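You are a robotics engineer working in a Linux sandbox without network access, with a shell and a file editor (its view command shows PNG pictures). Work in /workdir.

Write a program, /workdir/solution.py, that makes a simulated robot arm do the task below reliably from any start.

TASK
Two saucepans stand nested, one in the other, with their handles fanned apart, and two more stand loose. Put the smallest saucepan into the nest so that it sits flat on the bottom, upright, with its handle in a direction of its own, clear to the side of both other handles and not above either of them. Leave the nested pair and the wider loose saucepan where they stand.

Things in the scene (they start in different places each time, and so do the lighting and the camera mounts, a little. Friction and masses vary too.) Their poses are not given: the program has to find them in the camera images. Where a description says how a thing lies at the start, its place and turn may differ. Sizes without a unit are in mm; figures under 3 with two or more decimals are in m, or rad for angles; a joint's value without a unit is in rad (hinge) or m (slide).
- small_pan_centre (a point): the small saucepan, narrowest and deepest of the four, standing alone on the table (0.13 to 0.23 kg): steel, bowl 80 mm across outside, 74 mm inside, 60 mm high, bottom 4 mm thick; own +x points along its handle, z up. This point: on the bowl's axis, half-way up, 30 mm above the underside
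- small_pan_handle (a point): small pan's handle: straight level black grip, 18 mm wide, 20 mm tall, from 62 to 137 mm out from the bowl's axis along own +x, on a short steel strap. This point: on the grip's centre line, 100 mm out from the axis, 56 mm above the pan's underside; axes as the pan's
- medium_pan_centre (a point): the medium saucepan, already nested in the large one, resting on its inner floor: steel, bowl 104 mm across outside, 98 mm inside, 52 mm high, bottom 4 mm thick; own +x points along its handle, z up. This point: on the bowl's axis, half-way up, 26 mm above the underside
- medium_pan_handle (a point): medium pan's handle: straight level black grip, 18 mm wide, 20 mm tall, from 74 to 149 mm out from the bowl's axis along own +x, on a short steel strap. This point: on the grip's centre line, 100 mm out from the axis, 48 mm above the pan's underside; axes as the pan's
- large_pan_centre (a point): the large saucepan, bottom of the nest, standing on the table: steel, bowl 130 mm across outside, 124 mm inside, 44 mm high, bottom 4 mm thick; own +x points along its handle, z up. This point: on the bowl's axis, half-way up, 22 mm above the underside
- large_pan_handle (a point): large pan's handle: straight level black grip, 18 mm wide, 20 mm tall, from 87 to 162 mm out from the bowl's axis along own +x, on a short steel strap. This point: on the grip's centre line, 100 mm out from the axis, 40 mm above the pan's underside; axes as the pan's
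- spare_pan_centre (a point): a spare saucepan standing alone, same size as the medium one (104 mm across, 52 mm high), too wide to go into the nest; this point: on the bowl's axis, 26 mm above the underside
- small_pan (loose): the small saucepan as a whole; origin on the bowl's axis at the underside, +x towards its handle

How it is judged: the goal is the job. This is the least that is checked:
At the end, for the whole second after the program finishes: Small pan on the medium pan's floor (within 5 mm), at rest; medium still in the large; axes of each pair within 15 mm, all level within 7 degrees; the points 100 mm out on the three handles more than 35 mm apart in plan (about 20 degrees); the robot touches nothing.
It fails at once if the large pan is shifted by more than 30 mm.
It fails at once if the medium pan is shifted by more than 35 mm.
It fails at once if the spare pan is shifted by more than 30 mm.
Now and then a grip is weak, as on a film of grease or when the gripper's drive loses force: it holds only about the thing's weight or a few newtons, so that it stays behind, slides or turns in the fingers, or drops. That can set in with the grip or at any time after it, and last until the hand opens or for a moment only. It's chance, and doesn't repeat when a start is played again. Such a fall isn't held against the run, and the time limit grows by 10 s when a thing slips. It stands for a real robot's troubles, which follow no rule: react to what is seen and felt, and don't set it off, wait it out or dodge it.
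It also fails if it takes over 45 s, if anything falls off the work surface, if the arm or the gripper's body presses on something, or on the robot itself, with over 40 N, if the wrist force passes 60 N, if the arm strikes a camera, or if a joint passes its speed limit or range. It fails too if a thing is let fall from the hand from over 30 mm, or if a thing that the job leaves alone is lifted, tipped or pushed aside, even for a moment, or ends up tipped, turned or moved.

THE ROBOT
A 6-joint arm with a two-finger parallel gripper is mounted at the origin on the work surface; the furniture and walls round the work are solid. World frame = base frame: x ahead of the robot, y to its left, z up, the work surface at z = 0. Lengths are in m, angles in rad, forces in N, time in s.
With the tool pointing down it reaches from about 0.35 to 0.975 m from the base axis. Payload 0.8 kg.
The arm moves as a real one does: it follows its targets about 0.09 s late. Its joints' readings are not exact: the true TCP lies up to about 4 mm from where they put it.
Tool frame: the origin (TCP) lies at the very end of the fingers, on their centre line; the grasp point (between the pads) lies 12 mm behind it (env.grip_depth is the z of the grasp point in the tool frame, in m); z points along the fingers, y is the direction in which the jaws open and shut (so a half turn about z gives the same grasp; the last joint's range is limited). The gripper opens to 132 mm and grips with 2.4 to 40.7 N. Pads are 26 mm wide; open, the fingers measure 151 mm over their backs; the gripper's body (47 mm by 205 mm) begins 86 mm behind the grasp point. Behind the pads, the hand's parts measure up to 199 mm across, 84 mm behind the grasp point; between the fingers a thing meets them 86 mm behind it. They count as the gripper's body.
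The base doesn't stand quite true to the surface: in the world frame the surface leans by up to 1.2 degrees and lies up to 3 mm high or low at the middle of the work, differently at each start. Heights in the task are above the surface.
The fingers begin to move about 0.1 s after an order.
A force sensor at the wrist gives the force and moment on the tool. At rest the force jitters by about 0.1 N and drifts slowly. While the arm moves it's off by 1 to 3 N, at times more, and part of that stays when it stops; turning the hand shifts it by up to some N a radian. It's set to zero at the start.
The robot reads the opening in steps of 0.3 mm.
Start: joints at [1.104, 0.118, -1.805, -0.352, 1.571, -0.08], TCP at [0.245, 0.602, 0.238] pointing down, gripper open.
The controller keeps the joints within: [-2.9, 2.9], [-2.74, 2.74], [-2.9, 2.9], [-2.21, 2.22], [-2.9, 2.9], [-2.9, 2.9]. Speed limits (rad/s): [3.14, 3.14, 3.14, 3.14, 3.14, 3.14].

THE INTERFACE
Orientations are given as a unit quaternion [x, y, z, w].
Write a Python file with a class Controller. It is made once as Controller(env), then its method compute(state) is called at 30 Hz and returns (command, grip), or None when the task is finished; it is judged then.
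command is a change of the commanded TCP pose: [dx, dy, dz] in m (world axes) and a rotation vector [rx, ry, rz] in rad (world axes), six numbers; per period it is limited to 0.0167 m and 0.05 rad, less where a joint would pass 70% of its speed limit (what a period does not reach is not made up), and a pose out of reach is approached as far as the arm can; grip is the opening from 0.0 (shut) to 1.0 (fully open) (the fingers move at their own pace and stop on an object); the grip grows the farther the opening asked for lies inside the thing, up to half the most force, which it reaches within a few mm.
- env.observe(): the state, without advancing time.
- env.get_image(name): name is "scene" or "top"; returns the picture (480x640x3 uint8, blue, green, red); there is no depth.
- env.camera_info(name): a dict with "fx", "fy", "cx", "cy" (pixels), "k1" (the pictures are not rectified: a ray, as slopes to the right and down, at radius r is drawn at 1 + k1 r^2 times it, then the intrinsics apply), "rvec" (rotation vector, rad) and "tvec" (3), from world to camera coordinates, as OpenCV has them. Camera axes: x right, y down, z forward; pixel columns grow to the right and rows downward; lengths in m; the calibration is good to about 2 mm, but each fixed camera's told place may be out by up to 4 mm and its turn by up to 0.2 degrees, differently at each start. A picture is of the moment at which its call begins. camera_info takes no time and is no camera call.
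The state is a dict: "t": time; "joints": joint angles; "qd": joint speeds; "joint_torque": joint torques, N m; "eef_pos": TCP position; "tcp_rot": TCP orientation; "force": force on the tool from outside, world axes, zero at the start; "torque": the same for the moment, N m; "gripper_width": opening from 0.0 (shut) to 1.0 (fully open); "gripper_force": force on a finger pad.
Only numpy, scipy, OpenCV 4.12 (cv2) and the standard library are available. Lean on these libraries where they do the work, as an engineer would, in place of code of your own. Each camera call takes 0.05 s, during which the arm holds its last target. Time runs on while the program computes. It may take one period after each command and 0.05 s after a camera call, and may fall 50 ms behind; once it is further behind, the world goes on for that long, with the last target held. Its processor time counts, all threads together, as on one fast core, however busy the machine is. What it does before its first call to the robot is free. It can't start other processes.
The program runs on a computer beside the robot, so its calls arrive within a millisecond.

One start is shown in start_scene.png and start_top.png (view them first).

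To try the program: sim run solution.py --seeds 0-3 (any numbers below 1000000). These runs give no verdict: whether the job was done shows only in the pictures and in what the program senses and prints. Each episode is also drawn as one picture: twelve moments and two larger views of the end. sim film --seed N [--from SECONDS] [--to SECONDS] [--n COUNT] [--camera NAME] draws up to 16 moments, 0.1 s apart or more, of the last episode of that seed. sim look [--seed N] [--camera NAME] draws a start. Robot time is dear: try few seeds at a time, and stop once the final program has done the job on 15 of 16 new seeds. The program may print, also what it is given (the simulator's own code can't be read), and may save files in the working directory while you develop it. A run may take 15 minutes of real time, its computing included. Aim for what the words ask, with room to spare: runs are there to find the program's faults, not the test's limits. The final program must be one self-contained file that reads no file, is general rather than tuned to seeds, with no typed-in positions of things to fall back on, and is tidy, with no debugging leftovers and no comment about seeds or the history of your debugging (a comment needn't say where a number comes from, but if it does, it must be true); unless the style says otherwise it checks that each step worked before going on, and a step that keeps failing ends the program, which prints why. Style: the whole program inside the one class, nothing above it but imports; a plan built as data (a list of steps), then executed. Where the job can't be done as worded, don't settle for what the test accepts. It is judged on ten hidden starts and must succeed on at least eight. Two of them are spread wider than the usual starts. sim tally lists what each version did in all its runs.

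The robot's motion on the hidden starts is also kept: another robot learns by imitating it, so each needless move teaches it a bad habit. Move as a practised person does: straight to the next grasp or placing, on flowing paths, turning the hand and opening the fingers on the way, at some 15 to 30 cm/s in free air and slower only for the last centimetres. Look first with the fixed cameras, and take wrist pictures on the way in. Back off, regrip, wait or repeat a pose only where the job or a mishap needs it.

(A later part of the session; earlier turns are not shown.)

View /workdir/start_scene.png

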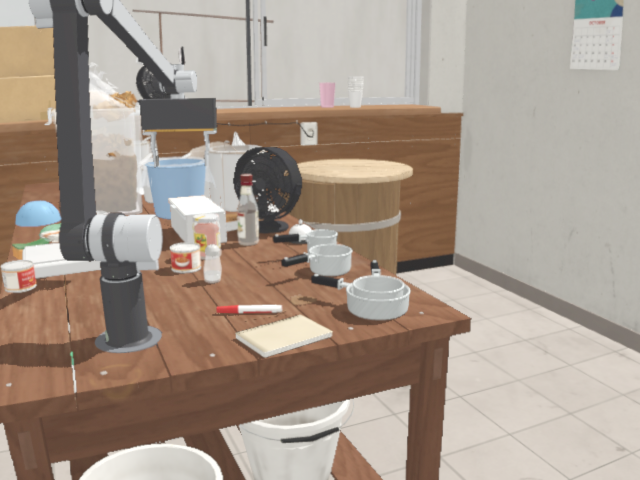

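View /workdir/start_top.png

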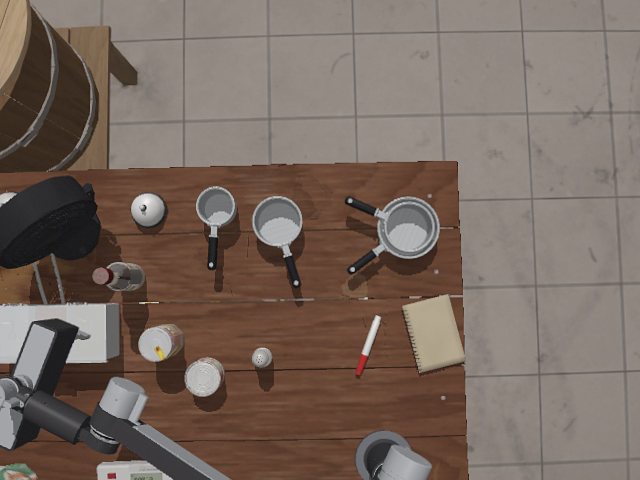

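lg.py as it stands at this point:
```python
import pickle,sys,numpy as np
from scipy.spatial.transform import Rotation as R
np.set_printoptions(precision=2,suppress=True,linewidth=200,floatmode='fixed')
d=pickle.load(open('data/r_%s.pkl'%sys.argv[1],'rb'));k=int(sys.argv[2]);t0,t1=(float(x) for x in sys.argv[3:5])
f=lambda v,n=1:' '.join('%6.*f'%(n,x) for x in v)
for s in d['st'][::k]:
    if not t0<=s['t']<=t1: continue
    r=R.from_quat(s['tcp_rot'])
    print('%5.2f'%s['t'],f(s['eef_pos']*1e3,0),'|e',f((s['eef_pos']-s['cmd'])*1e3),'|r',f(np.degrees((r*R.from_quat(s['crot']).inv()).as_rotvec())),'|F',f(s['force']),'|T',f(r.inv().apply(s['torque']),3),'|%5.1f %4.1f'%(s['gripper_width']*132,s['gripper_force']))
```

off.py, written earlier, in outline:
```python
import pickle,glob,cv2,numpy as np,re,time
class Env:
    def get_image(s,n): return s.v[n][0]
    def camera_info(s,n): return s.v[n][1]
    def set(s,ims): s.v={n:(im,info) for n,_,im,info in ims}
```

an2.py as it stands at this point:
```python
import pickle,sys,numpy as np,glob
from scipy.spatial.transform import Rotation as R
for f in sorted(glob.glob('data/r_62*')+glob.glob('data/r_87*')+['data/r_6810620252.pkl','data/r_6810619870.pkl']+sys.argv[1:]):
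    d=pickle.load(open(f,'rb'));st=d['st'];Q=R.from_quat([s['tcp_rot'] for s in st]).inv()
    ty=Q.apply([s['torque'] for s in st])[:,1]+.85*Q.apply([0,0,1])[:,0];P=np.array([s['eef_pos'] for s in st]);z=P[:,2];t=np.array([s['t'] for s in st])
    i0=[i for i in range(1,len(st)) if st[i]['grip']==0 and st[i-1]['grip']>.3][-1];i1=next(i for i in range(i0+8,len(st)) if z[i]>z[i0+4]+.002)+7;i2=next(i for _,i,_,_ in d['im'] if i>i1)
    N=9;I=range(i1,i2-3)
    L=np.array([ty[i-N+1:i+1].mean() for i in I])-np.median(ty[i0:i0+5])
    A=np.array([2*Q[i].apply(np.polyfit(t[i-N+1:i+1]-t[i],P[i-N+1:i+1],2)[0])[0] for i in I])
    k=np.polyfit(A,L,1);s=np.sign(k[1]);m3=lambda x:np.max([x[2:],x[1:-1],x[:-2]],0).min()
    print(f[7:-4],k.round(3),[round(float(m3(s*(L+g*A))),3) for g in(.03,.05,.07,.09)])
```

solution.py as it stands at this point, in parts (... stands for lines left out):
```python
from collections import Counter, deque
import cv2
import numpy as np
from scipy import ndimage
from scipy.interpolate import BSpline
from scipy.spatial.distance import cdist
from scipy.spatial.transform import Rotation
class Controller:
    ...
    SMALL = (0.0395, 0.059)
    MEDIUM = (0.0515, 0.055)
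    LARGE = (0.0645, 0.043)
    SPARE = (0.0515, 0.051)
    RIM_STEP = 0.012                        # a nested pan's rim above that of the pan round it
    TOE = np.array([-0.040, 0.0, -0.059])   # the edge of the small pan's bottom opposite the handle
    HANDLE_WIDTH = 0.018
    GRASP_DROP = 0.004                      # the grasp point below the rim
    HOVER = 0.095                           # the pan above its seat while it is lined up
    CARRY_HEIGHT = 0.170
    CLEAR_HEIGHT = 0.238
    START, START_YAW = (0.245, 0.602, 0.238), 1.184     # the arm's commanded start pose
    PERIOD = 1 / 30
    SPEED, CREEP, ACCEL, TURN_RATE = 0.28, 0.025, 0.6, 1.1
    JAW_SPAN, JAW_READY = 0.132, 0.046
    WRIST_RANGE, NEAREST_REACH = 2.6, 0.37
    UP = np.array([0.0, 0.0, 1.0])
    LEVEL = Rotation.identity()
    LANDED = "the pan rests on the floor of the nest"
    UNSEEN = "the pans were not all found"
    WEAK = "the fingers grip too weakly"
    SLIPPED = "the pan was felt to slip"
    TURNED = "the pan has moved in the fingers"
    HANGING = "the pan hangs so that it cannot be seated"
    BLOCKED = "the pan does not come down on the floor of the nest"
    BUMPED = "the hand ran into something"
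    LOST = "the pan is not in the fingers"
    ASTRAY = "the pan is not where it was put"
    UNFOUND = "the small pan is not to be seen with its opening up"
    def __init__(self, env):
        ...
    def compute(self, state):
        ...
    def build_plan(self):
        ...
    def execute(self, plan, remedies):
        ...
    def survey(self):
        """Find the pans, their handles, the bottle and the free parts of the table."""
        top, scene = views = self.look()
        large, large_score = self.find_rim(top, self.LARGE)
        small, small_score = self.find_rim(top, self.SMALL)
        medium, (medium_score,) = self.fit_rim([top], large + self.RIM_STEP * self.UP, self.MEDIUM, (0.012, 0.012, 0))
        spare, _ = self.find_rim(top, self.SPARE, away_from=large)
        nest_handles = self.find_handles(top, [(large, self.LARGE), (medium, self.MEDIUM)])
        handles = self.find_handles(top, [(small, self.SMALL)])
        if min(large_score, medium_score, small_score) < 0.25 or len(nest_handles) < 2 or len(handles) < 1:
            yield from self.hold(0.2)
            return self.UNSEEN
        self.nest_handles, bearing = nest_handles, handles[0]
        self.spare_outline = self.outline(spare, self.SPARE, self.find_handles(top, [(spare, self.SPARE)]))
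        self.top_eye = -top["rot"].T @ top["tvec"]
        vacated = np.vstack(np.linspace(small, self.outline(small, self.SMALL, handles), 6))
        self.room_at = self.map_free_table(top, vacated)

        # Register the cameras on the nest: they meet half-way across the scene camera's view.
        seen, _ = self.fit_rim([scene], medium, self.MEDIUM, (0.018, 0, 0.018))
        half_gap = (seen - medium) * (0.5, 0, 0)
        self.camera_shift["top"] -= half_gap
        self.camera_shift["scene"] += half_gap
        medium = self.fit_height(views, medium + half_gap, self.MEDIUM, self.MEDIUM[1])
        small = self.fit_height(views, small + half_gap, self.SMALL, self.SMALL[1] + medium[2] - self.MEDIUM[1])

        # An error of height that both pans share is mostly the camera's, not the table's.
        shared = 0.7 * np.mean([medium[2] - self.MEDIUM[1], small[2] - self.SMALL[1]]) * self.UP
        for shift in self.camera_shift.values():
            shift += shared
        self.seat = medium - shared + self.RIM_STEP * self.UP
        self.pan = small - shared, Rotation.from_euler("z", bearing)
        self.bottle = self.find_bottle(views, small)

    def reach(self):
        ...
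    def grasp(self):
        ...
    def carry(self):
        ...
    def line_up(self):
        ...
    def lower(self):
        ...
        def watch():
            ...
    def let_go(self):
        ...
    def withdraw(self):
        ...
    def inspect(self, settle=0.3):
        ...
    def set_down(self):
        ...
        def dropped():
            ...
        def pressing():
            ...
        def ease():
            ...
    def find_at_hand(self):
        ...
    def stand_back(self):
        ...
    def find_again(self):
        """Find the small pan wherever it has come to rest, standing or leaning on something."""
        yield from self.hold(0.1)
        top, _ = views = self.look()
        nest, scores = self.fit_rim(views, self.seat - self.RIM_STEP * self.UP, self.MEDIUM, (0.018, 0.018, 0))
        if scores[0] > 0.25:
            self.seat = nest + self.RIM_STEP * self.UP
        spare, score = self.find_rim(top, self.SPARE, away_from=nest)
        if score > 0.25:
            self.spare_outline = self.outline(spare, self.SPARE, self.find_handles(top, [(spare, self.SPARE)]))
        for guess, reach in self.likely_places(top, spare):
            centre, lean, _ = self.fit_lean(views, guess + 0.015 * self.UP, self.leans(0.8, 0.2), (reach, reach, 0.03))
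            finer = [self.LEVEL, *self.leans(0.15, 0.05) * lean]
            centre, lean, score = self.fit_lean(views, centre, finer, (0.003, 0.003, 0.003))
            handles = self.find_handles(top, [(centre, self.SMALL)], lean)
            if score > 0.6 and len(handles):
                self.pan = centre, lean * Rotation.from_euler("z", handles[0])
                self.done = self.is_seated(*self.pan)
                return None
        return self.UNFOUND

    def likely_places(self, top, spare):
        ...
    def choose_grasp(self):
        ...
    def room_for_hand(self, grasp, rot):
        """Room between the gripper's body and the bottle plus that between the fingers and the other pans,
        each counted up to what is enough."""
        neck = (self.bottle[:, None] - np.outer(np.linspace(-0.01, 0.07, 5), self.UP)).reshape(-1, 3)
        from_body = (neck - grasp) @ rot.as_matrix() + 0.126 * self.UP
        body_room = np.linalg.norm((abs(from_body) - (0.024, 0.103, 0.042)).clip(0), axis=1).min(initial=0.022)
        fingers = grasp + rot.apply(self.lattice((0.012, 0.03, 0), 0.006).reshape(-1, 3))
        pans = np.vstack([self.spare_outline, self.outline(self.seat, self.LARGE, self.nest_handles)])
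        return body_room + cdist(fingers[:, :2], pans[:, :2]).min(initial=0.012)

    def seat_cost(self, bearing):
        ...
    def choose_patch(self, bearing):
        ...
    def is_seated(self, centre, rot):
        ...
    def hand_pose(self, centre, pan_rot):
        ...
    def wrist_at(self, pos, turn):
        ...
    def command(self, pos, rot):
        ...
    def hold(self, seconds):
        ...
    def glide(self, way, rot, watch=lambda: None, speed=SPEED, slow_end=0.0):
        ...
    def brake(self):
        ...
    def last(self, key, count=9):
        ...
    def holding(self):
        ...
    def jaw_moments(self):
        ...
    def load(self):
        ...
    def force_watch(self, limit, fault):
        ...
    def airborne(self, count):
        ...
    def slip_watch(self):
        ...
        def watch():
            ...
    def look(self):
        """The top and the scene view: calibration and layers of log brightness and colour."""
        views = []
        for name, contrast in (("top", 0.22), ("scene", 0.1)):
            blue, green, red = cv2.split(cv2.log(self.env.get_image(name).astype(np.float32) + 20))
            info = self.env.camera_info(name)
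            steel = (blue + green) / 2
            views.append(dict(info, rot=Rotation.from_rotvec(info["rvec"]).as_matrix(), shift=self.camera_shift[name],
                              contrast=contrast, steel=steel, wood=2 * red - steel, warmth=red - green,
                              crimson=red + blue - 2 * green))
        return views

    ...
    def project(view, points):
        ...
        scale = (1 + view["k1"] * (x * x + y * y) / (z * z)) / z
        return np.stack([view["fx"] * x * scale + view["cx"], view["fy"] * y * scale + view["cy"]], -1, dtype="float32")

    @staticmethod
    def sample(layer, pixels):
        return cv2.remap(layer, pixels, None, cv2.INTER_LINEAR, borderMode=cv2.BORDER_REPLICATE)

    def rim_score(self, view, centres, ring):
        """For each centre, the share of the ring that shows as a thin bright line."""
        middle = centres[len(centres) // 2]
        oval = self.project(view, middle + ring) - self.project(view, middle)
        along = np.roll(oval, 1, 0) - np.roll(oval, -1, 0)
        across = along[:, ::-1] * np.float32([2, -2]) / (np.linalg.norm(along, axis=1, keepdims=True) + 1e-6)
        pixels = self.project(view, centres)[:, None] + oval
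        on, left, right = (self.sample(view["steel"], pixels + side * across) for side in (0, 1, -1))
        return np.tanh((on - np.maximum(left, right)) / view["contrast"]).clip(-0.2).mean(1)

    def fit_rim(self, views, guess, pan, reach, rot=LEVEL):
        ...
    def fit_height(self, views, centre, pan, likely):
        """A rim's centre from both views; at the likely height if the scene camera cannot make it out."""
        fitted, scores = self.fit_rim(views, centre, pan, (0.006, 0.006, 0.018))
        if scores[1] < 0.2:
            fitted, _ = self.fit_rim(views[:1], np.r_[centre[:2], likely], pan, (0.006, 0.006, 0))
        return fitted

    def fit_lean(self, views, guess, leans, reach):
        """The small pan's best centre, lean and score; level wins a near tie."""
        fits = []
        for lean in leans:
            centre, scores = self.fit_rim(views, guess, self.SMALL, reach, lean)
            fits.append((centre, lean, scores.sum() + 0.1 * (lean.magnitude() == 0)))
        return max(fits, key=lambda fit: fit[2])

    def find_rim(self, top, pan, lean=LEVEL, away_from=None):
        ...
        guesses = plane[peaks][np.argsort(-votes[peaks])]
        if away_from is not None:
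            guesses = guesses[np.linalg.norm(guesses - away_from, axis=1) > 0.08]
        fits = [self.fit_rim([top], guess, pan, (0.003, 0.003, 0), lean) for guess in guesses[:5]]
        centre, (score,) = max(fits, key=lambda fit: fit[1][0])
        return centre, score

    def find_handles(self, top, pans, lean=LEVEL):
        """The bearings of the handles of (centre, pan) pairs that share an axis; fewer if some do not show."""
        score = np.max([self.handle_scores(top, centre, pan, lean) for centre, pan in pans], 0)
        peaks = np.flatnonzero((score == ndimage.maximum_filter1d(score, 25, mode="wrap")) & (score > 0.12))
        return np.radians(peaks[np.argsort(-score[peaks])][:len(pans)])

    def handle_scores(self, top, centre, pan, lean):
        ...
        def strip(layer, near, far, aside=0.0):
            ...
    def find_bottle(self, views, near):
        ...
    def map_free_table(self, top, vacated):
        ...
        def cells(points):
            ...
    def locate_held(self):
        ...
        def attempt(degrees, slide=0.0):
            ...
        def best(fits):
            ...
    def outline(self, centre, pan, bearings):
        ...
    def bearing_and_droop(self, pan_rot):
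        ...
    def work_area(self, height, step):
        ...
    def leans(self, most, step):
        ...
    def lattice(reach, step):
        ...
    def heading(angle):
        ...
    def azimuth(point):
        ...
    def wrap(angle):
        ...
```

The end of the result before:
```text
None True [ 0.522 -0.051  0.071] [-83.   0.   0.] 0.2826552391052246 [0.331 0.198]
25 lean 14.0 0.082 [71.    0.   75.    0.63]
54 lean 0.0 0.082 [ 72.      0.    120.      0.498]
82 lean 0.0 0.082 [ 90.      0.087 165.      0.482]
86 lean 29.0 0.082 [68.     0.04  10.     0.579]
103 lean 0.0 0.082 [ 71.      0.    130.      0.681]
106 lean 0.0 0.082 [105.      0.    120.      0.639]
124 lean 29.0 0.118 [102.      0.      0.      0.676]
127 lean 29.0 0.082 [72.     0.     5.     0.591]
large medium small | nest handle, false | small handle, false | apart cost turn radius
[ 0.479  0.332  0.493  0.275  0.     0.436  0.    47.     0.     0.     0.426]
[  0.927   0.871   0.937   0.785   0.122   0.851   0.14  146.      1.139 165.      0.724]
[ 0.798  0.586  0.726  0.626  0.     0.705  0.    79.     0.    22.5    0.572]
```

```bash
cd /workdir; python3 - <<'E'
s=open('solution.py').read()
def rep(a,b,n=1):
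    global s
    assert s.count(a)==n,a
    s=s.replace(a,b)
rep('''def find_handles(self, top, pans, lean=LEVEL):
        """The bearings of the handles of (centre, pan) pairs that share an axis; fewer if some do not show."""''','''def find_handles(self, top, pans, most=1, lean=LEVEL):
        """The bearings of handles round (centre, pan) pairs that share an axis, the clearest first."""''')
rep("[:len(pans)])","[:most])")
rep("(medium, self.MEDIUM)])","(medium, self.MEDIUM)], most=2)")
rep("[(centre, self.SMALL)], lean)","[(centre, self.SMALL)], most=3, lean=lean)")
rep('''                self.pan = centre, lean * Rotation.from_euler("z", handles[0])
''','''                poses = [(centre, lean * Rotation.from_euler("z", bearing)) for bearing in handles]
                self.pan = min(poses, key=self.on_other_handle)
''')
rep('''        pans = np.vstack([self.spare_outline, self.outline(self.seat, self.LARGE, self.nest_handles)])
        return body_room + cdist(fingers[:, :2], pans[:, :2]).min(initial=0.012)
''','''        return body_room + self.to_other_pans(fingers).min(initial=0.012)

    def on_other_handle(self, pose):
        centre, rot = pose
        return self.to_other_pans(centre + rot.apply([[0.09, 0, 0], [0.11, 0, 0], [0.13, 0, 0]])).max() < 0.018

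    def to_other_pans(self, points):
        """Each point's distance in plan from the rims and handles of the spare pan and the nest."""
        pans = np.vstack([self.spare_outline, self.outline(self.seat, self.LARGE, self.nest_handles)])
        return cdist(points[:, :2], pans[:, :2]).min(1)
''')
open('solution.py','w').write(s)
E
cat solution.py wrap.txt > dev.py; sim run dev.py --seeds 82,86,124,127
```

```text
seed 82: ran (10.46 s, 0.09 s of it while the program computed)
  peaks (forces smoothed over 0.04 s; joint_speed as a share of its limit): {'wrist_N': 2.84, 'joint_speed': 0.32}
  printed:
    /workdir/data/r_8396276164.pkl
     grasp t=0.0 pan [0.397 0.327 0.063] [-91.   0.   0.] seat [ 0.536 -0.09   0.065] 124 others [ -94. -165.] out 0.082 lean 0.0 bottle 42
     held t=6.8 0.0 [ 0.079 -0.004 -0.003] load now/min/med [0.083 0.04  0.096]
     seated? t=9.1 [ 6. -3.  0.] [0.387 0.844]
    The small pan stands in the nest.
seed 86: ran (45.74 s, 1.68 s of it while the program computed)
  peaks (forces smoothed over 0.04 s; joint_speed as a share of its limit): {'wrist_N': 9.77, 'joint_speed': 0.51}
  printed:
    /workdir/data/r_8396290483.pkl
     grasp t=0.0 pan [0.485 0.112 0.059] [-34.   0.   0.] seat [ 0.518 -0.028  0.067] -44 others [ 173. -111.] out 0.082 lean 14.0 bottle 0
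    4.6 s, carry: the pan was felt to slip
     held t=4.9 0.0 [ 0.093  0.003 -0.008] load now/min/med [0.922 0.922 0.922]
     held t=6.7 0.0 [ 0.093  0.003 -0.008] load now/min/med [0.949 0.889 0.929]
    7.6 s, lower: the pan does not come down on the floor of the nest
     held t=8.4 -12 [ 0.094  0.003 -0.005] load now/min/med [0.932 0.566 0.931]
    8.4 s, line_up: the pan has moved in the fingers
     held t=9.1 None [ 0.094  0.003 -0.005] load now/min/med [0.913 0.566 0.932]
    9.1 s, line_up: the pan hangs so that it cannot be seated
     patch (array([0.516, 0.142, 0.   ]), np.float64(0.0))
    15.2 s, find_at_hand: the pan is not where it was put
     seated? t=17.8 [  1. 160.  -1.] [ 0.729 -0.076]
     grasp t=17.8 pan [0.519 0.145 0.066] [-47.   0.   0.] seat [ 0.518 -0.015  0.067] -47 others [ 173. -111.] out 0.082 lean 0.0 bottle 0
     held t=22.6 None [ 0.082 -0.    -0.004] load now/min/med [0.134 0.057 0.113]
    22.6 s, line_up: the pan hangs so that it cannot be seated
     patch (array([0.524, 0.142, 0.   ]), np.float64(0.0))
    28.4 s, find_at_hand: the pan is not where it was put
     seated? t=31.0 [  4. 157.   0.] [ 0.715 -0.049]
     grasp t=31.0 pan [0.522 0.142 0.067] [-48.   0.   0.] seat [ 0.518 -0.015  0.067] -48 others [ 173. -111.] out 0.082 lean 0.0 bottle 0
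     held t=35.9 None [ 0.082  0.    -0.004] load now/min/med [0.138 0.049 0.114]
    35.9 s, line_up: the pan hangs so that it cannot be seated
     patch (array([0.524, 0.142, 0.   ]), np.float64(0.0))
     grasp t=41.6 pan [0.523 0.142 0.068] [-48.   0.   0.] seat [ 0.518 -0.015  0.067] -48 others [ 173. -111.] out 0.082 lean 0.0 bottle 0
     held t=44.2 None [ 0.082  0.    -0.004] load now/min/med [0.128 0.044 0.117]
    44.2 s, line_up: the pan hangs so that it cannot be seated
    Giving up: the pan hangs so that it cannot be seated.
seed 124: ran (8.94 s, 0.11 s of it while the program computed)
  peaks (forces smoothed over 0.04 s; joint_speed as a share of its limit): {'wrist_N': 3.66, 'joint_speed': 0.23}
  printed:
    /workdir/data/r_8396248132.pkl
     grasp t=0.0 pan [0.532 0.266 0.061] [57.  0.  0.] seat [0.523 0.088 0.068] 57 others [ -44. -111.] out 0.118 lean 29.0 bottle 53
     held t=5.2 0.0 [ 0.118 -0.001 -0.001] load now/min/med [0.255 0.241 0.274]
     seated? t=7.5 [ 2. -2.  0.] [0.5   0.866]
    The small pan stands in the nest.
seed 127: ran (17.74 s, 0.17 s of it while the program computed)
  peaks (forces smoothed over 0.04 s; joint_speed as a share of its limit): {'wrist_N': 3.88, 'joint_speed': 0.65}
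  printed:
    /workdir/data/r_8396303825.pkl
     grasp t=0.0 pan [0.471 0.418 0.057] [166.   0.   0.] seat [ 0.532 -0.049  0.066] 166 others [-126.  -62.] out 0.118 lean 29.0 bottle 41
     held t=6.2 0.0 [ 0.117  0.001 -0.004] load now/min/med [0.311 0.275 0.311]
    6.2 s, line_up: the pan hangs so that it cannot be seated
     patch (array([0.388, 0.014, 0.   ]), np.float64(-1.0471975511965976))
     grasp t=10.9 pan [0.386 0.012 0.057] [106.   0.   0.] seat [ 0.532 -0.049  0.066] 106 others [-126.  -62.] out 0.082 lean 0.0 bottle 41
     held t=14.0 0.0 [ 0.085 -0.002 -0.004] load now/min/med [0.132 0.097 0.13 ]
     seated? t=16.3 [ 4. -1.  0.] [0.373 0.79 ]
    The small pan stands in the nest.
seed 82 drawn, picture: /workdir/pics/film_37_82.png
seed 86 drawn, picture: /workdir/pics/film_37_86.png
seed 124 drawn, picture: /workdir/pics/film_37_124.png
seed 127 drawn, picture: /workdir/pics/film_37_127.png
4 run
```

```bash
cd /workdir; python3 lg.py 8396290483 3 3.6 5.6; python3 - <<'E'
import pickle,cv2,numpy as np
d=pickle.load(open('data/r_8396290483.pkl','rb'))
f=lambda c,im:cv2.resize(im[140:300,260:480] if c=='top' else im[170:330,250:470],None,fx=3,fy=3,interpolation=cv2.INTER_CUBIC)
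r=[f(c,im) for c,i,im,_ in d['im']]
o=[cv2.resize(pickle.load(open('data/r_%s.pkl'%n,'rb'))['im'][0][2][140:380,70:400],None,fx=2,fy=2) for n in('8396248132','8396303825','8396276164')]
cv2.imwrite('t.png',np.vstack([np.hstack([r[0],r[2],r[12]]),np.hstack([r[1],r[3],r[13]]),np.hstack(o)]))
E
```

View /workdir/t.png

```text
 3.60    555     62     51 |e    4.4   -5.4    7.6 |r   -0.5   -0.5   -1.0 |F   -3.4   -1.3    3.9 |T  0.549  0.515  0.147 | 46.0  2.8
 3.70    557     62     51 |e    6.5   -5.8    7.5 |r   -0.6   -0.8   -0.9 |F   -2.2   -1.4    7.7 |T  0.634  0.549  0.140 | 46.0  4.5
 3.80    557     61     51 |e    6.3   -6.7    7.3 |r   -0.8   -0.8   -0.9 |F   -2.8   -2.6    9.1 |T  0.887  0.692  0.172 | 43.6  5.1
 3.90    557     56     51 |e    6.5  -11.6    6.9 |r   -1.8   -0.8   -0.6 |F   -1.2   -4.1    7.2 |T  1.049  0.140  0.094 | 27.0  4.3
 4.00    558     59     51 |e    7.1   -9.1    6.8 |r   -1.1   -1.1    0.4 |F   -1.2   -2.7    5.3 |T  0.665  0.012 -0.120 | 18.0 23.2
 4.10    558     59     51 |e    7.3   -8.7    3.5 |r   -1.1   -1.0   -0.6 |F   -0.6   -3.0    4.5 |T  0.468 -0.098  0.050 | 18.0 23.6
 4.20    558     59     51 |e    6.9   -8.7   -5.3 |r   -1.0   -0.9   -0.5 |F    3.5   -2.8    1.2 |T  0.073 -0.821  0.010 | 18.0 23.0
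 4.30    549     64     52 |e   -1.7   -4.2  -19.4 |r   -0.2    0.4   -0.1 |F    0.6   -2.5   -4.5 |T  0.101 -0.508  0.021 | 18.0 20.6
 4.40    541     67     59 |e   -9.6   -0.8  -33.2 |r   -0.1    1.5   -0.3 |F    0.5   -1.2   -5.2 |T  0.092 -0.436  0.015 | 18.0 20.3
 4.50    541     69     78 |e   -9.8    1.0  -25.7 |r    0.2    1.4    0.2 |F    0.1   -0.3   -2.6 |T  0.062 -0.300  0.026 | 18.0 20.3
 4.60    545     69     94 |e   -5.6    1.7   -9.2 |r    0.3    0.8    0.2 |F    1.4   -0.8   -1.3 |T -0.007 -0.325  0.022 | 18.0 20.3
 4.70    545     69     97 |e   -5.6    1.4   -6.4 |r    0.1    0.8   -0.0 |F   -0.1   -0.4   -2.8 |T  0.070 -0.333  0.019 | 18.0 20.3
 4.80    545     69     97 |e   -5.6    1.1   -6.1 |r    0.1    0.8    0.3 |F    0.2   -1.2   -4.2 |T  0.083 -0.342  0.015 | 18.0 20.3
 5.00    549     68    102 |e   -1.6    0.7   -2.4 |r    0.1    0.3    0.2 |F    0.5   -0.7   -3.0 |T  0.070 -0.378  0.024 | 18.0 20.3
 5.10    549     68    103 |e   -1.2    0.5   -6.2 |r    0.0    0.2    0.1 |F    0.6   -0.6   -4.0 |T  0.050 -0.385  0.024 | 18.0 20.3
 5.20    549     68    108 |e   -1.1    0.1  -12.5 |r    0.0    0.2    0.1 |F   -0.4   -0.9   -3.6 |T  0.062 -0.372  0.024 | 18.0 20.3
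 5.30    550     67    118 |e   -0.9   -0.6  -16.9 |r    0.0    0.2   -0.0 |F    0.3   -1.0   -4.0 |T  0.075 -0.369  0.017 | 18.0 20.3
 5.40    551     67    134 |e    0.4   -0.8  -13.5 |r   -0.1   -0.1    0.0 |F   -0.7   -2.6   -3.1 |T  0.094 -0.382  0.014 | 18.0 20.3
 5.50    552     67    148 |e    0.8    3.0   -7.7 |r   -0.0   -0.3   -0.2 |F    1.7   -1.6   -2.7 |T  0.053 -0.351  0.028 | 18.0 20.3
 5.60    552     66    156 |e   -1.8   12.1   -6.2 |r    0.0   -0.1    0.2 |F    0.8   -0.6   -3.3 |T  0.051 -0.319  0.025 | 18.0 20.3
```

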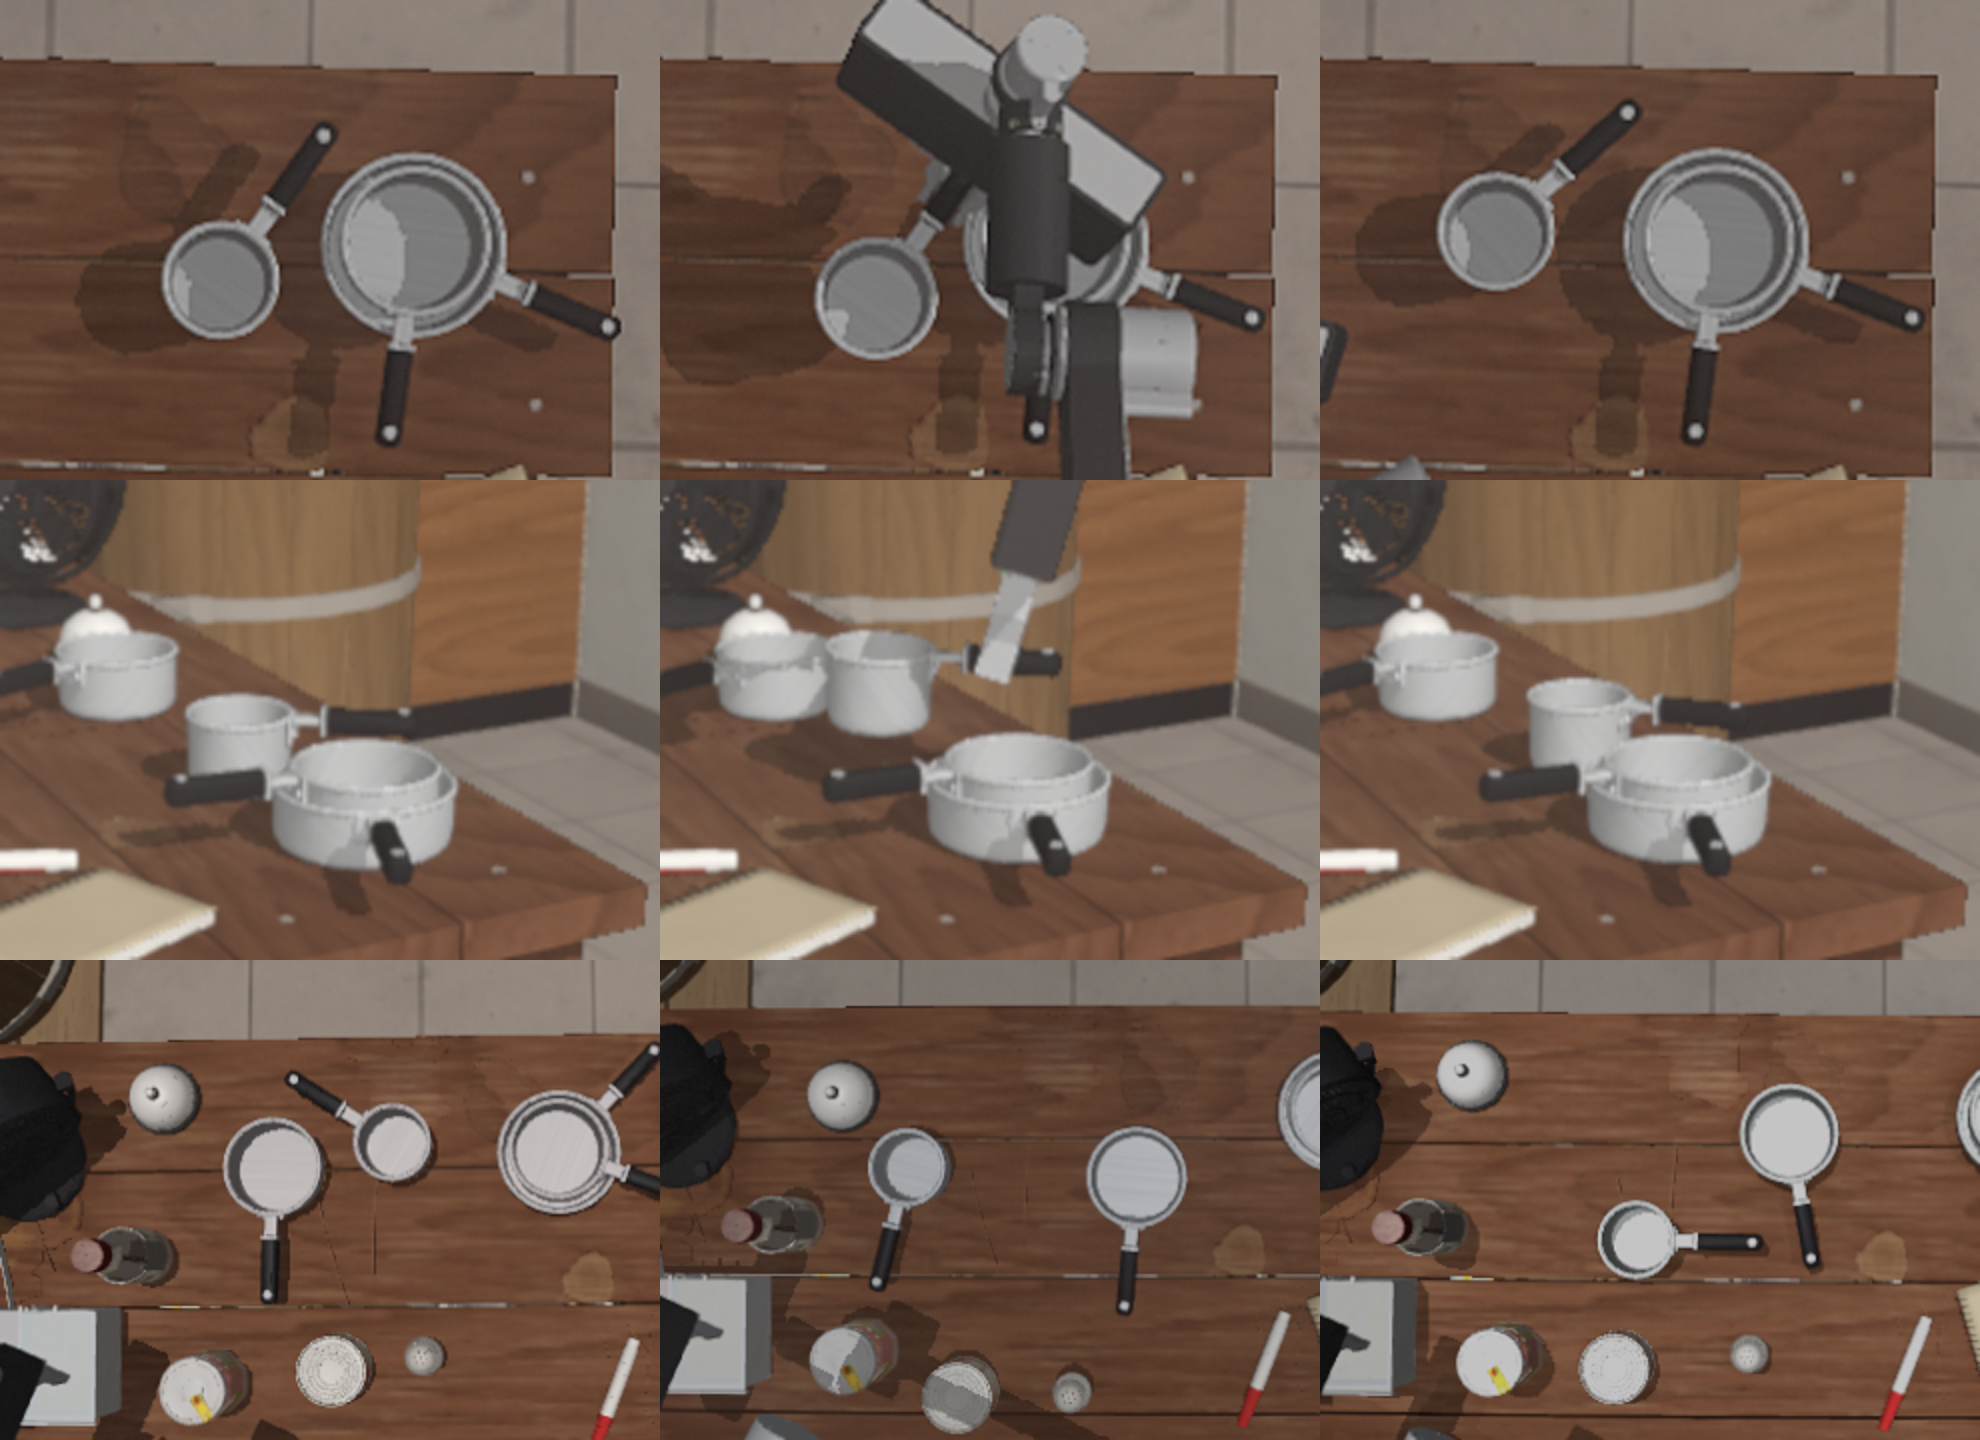

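```bash
cd /workdir; python3 - <<'E'
s=open('solution.py').read()
def rep(a,b,n=1):
    global s
    assert s.count(a)==n,a
    s=s.replace(a,b)
def between(a,b,t):
    global s
    i=s.index(a);j=s.index(b,i);s=s[:i]+t+s[j:]
between("    def rim_score(","    def fit_lean(",'''    def profile(self, view, middles, curve, offsets):
        """Brightness at pixel offsets across a closed curve that is laid round each of the middles."""
        along = np.roll(curve, 1, 0) - np.roll(curve, -1, 0)
        across = along[:, ::-1] * np.float32([1, -1]) / (np.linalg.norm(along, axis=1, keepdims=True) + 1e-6)
        return [self.sample(view["steel"], middles[:, None] + (curve + offset * across)) for offset in offsets]

    def bowl_score(self, view, centres, pan, rot):
        """For each centre, the share of the rim that shows as a thin bright line,
        plus, from the side, the share of the bowl's silhouette that shows as an edge."""
        radius, height = pan
        circle, axis = rot.apply(self.heading(np.radians(np.arange(0, 360, 7.5)))), rot.apply(self.UP)
        middles, anchor = self.project(view, centres), len(centres) // 2

        def drawn(points):
            return self.project(view, centres[anchor] + points) - middles[anchor]

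        on, left, right = self.profile(view, middles, drawn(radius * circle), (0, 2, -2))
        score = np.tanh((on - np.maximum(left, right)) / view["contrast"]).clip(-0.2).mean(1)
        if view["name"] == "scene":
            bowl = drawn(np.vstack([(radius + 0.002) * circle + 0.002 * axis, radius * circle - height * axis]))
            hull = cv2.convexHull(bowl)[:, 0]
            lengths = np.cumsum(np.linalg.norm(hull - np.roll(hull, 1, 0), axis=1))
            even = np.linspace(0, lengths[-1], 48, endpoint=False)
            hull = np.stack([np.interp(even, lengths, c, period=lengths[-1]) for c in hull.T], 1, dtype="float32")
            left, right = self.profile(view, middles, hull, (1, -1))
            score += np.tanh(abs(left - right) / 0.4).mean(1) - 0.15
        return score

    def fit_rim(self, views, guess, pan, reach, rot=LEVEL):
        """The best centre for a rim within reach of a guess, and its score in each view; nearness breaks ties."""
        centre, spread = guess, max(0.015, *reach)
        for step in (0.003, 0.001):
            centres = centre + self.lattice(reach, step).reshape(-1, 3)
            scores = np.array([self.bowl_score(view, centres, pan, rot) for view in views])
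            best = (scores.sum(0) - 0.07 * np.square((centres - guess) / spread).sum(1)).argmax()
            centre, reach = centres[best], np.minimum(reach, 0.002)
        return centre, scores[:, best]

    def fit_height(self, views, centre, pan, likely):
        """A rim's centre from both views; at the likely height if the scene camera cannot make it out."""
        guess = np.r_[centre[:2], likely]
        fitted, scores = self.fit_rim(views, guess, pan, (0.006, 0.006, 0.015))
        return fitted if scores[1] > 0.2 else self.fit_rim(views[:1], guess, pan, (0.006, 0.006, 0))[0]

''')
rep('''views.append(dict(info, rot=Rotation.from_rotvec(info["rvec"]).as_matrix(), shift=self.camera_shift[name],
                              contrast=contrast, steel=steel, wood=2 * red - steel, warmth=red - green,
                              crimson=red + blue - 2 * green))''','''views.append(dict(info, name=name, rot=Rotation.from_rotvec(info["rvec"]).as_matrix(),
                              shift=self.camera_shift[name], contrast=contrast, steel=steel,
                              wood=2 * red - steel, warmth=red - green, crimson=red + blue - 2 * green))''')
between("        seen, _ = self.fit_rim([scene], medium","        # An error of height",'''        seen, _ = self.fit_rim([scene], large, self.LARGE, (0.018, 0, 0.021))
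        half_gap = (seen - large) * (0.5, 0, 0)
        self.camera_shift["top"] -= half_gap
        self.camera_shift["scene"] += half_gap
        rise = self.fit_height(views, large + half_gap, self.LARGE, seen[2])[2] - self.LARGE[1]
        medium, _ = self.fit_rim([top], medium + half_gap + rise * self.UP, self.MEDIUM, (0.006, 0.006, 0))
        small = self.fit_height(views, small + half_gap, self.SMALL, self.SMALL[1] + rise)

''')
open('solution.py','w').write(s)
E
cat > off2.py <<'E'
import off,sys
from off import *
from scipy.spatial.transform import Rotation as R
import importlib.util
ns={};exec(open('solution.py').read(),ns);C=ns['Controller']
o={};exec(open('dev.py').read().split('import pickle as _p')[0],o);O=o['Controller']
for f in sorted(glob.glob('data/r_62*')+glob.glob('data/r_83*')+glob.glob('data/r_87*')+glob.glob('data/r_70*')+['data/r_6344798456.pkl','data/r_6428104676.pkl']):
    d=pickle.load(open(f,'rb'));e=Env();c=C(e);k=O(e);e.set(d['im'][:2]);run(c.survey());run(k.survey())
    out='%s d_seat %s d_small %s'%(f[7:-4],((c.seat+c.camera_shift['top']-k.seat-k.camera_shift['top'])*1e3).round(),((c.pan[0]+c.camera_shift['top']-k.pan[0]-k.camera_shift['top'])*1e3).round())
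    j=14 if '8396290483' in f else 2
    i=d['im'][j][1];st=d['st'][i];e.set(d['im'][j:j+2])
    if st['gripper_width']<.2:
        g=next(s for s in d['st'][:i][::-1] if s['grip']>.3);h=R.from_quat(g['crot'])
        for x in(k,c):
            x.state=st;rel=x.pan[1].inv()*h if j==2 else R.from_euler('z',-47,degrees=True).inv()*h
            x.hand_on_pan=None,rel;x.pivot=np.array([.118 if f[7:-4] in('8396248132','8396303825') else .082,0,-.004]);t=time.time();r=x.locate_held();t=time.time()-t
            rot=R.from_quat(st['tcp_rot'])*x.hand_on_pan[1].inv();sc=x.fit_rim(x.look(),st['eef_pos']-rot.apply(x.hand_on_pan[0]),x.SMALL,(0,0,0),rot)[1]
            out+=' | %s %s %s %.2f'%(r and round(np.degrees(r)),(x.pivot*1e3).round(),sc.round(2),t)
    print(out)
E
python3 off2.py
```

```text
6218964939 d_seat [1. 1. 2.] d_small [0. 0. 0.] | 0.0 [81.  2. -0.] [0.33 0.45] 0.02 | 0.0 [81.  2. -0.] [0.35 0.82] 0.04
6218964976 d_seat [0. 0. 1.] d_small [0. 0. 0.] | 0.0 [80.  1. -2.] [0.48 0.87] 0.02 | 0.0 [80.  2. -2.] [0.42 1.3 ] 0.04
6218966108 d_seat [0. 0. 1.] d_small [-1.  0.  1.] | 0.0 [80. -6. -2.] [0.7  0.85] 0.02 | 0.0 [79. -6. -1.] [0.68 1.42] 0.04
6218966770 d_seat [0. 0. 1.] d_small [ 0.  0. -0.] | 0.0 [84.  0.  0.] [0.11 0.53] 0.14 | 0.0 [84.  1. -1.] [0.11 0.94] 0.04
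6230139788 d_seat [-1.  1.  1.] d_small [1. 0. 0.] | 0.0 [83. -5.  0.] [0.05 0.45] 0.14 | 0.0 [84. -4.  0.] [0.03 0.77] 0.04
6230458196 d_seat [-1.  0.  1.] d_small [0. 0. 0.] | 0.0 [85. -2. -2.] [0.39 0.5 ] 0.02 | 0.0 [85. -2. -2.] [0.38 0.87] 0.04
6230889625 d_seat [0. 0. 2.] d_small [ 0. -1.  1.] | 0.0 [81. -1. -3.] [0.4  0.51] 0.02 | 0.0 [81. -1. -2.] [0.4  0.97] 0.03
6237108765 d_seat [-0.  0.  0.] d_small [1. 0. 0.] | 0.0 [84. -3. -2.] [0.51 0.49] 0.02 | 0.0 [84. -3. -2.] [0.5  0.81] 0.04
6344798456 d_seat [ 0.  0. -0.] d_small [1. 0. 1.] | None [82.  0. -4.] [-0.09 -0.1 ] 0.14 | None [82.  0. -4.] [-0.11  0.09] 0.31
6428104676 d_seat [1. 0. 0.] d_small [1. 1. 0.] | 24 [83. -1.  4.] [0.1  0.74] 0.14 | 24 [97. -7. -7.] [0.19 1.13] 0.29
7050452040 d_seat [0. 0. 1.] d_small [ 0.  0. -0.]
7050452060 d_seat [0. 0. 4.] d_small [ 1. -1.  1.] | None [82. -0. -4.] [-0.07 -0.13] 0.13 | None [82. -0. -4.] [-0.07 -0.06] 0.29
7050748515 d_seat [-1.  0. -0.] d_small [ 0.  0. -0.] | 66 [86. -7. -6.] [0.05 0.58] 0.14 | 64 [86. -7. -4.] [0.09 0.95] 0.30
7093484889 d_seat [-1.  0.  1.] d_small [-1.  0.  1.] | 0.0 [84.  0. -3.] [0.26 0.6 ] 0.02 | 0.0 [84.  0. -2.] [0.33 1.08] 0.03
7093510195 d_seat [-1.  0.  1.] d_small [-1.  0.  1.] | 0.0 [80.  0.  0.] [0.47 0.82] 0.02 | 0.0 [81. -0.  0.] [0.48 1.12] 0.04
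7093565942 d_seat [0. 0. 1.] d_small [1. 0. 0.] | 0.0 [81. -2. -3.] [0.51 0.83] 0.02 | 0.0 [80. -3. -4.] [0.5 1.2] 0.04
8396248132 d_seat [0. 0. 1.] d_small [ 0.  0. -0.] | 0.0 [118.  -1.  -1.] [0.6  0.71] 0.02 | 0.0 [118.  -2.  -1.] [0.52 1.17] 0.04
8396276164 d_seat [ 0.  0. -0.] d_small [ 0. -1.  1.] | 0.0 [79. -4. -3.] [0.42 0.89] 0.02 | 0.0 [80. -5. -4.] [0.47 1.48] 0.04
8396290483 d_seat [-1.  2. 12.] d_small [0. 0. 9.] | None [82.  0. -4.] [-0.06 -0.14] 0.14 | 0.0 [84.  4.  4.] [0.12 0.29] 0.29
8396303825 d_seat [-0.  0.  0.] d_small [0. 0. 1.] | 0.0 [117.   1.  -4.] [0.35 0.78] 0.02 | 0.0 [117.   1.  -4.] [0.37 1.29] 0.03
8744837515 d_seat [0. 0. 2.] d_small [ 0.  0. -0.] | 0.0 [79.  2.  7.] [0.4  0.86] 0.02 | 0.0 [79.  2.  8.] [0.4  1.26] 0.03
8744844475 d_seat [0. 0. 2.] d_small [-1.  0. -0.] | 0.0 [80.  1.  3.] [0.74 0.25] 0.02 | 0.0 [80.  1.  3.] [0.75 0.51] 0.03
8744853291 d_seat [-1.  1.  5.] d_small [ 1. -1.  1.] | 0.0 [73.  5.  4.] [0.35 0.36] 0.02 | 0.0 [73.  5.  6.] [0.27 0.78] 0.03
8744862283 d_seat [-0.  0.  2.] d_small [0. 0. 1.] | 0.0 [80. -4.  2.] [0.32 0.7 ] 0.02 | 0.0 [80. -4.  3.] [0.32 1.  ] 0.03
8758713804 d_seat [0. 0. 1.] d_small [0. 0. 0.] | 22 [78.  1. -6.] [0.63 0.95] 0.15 | 22 [79.  1. -6.] [0.64 1.28] 0.32
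8758717679 d_seat [1. 1. 2.] d_small [0. 0. 0.] | 0.0 [78.  1. -0.] [0.36 0.53] 0.02 | 0.0 [79.  2. -0.] [0.35 0.98] 0.03
```

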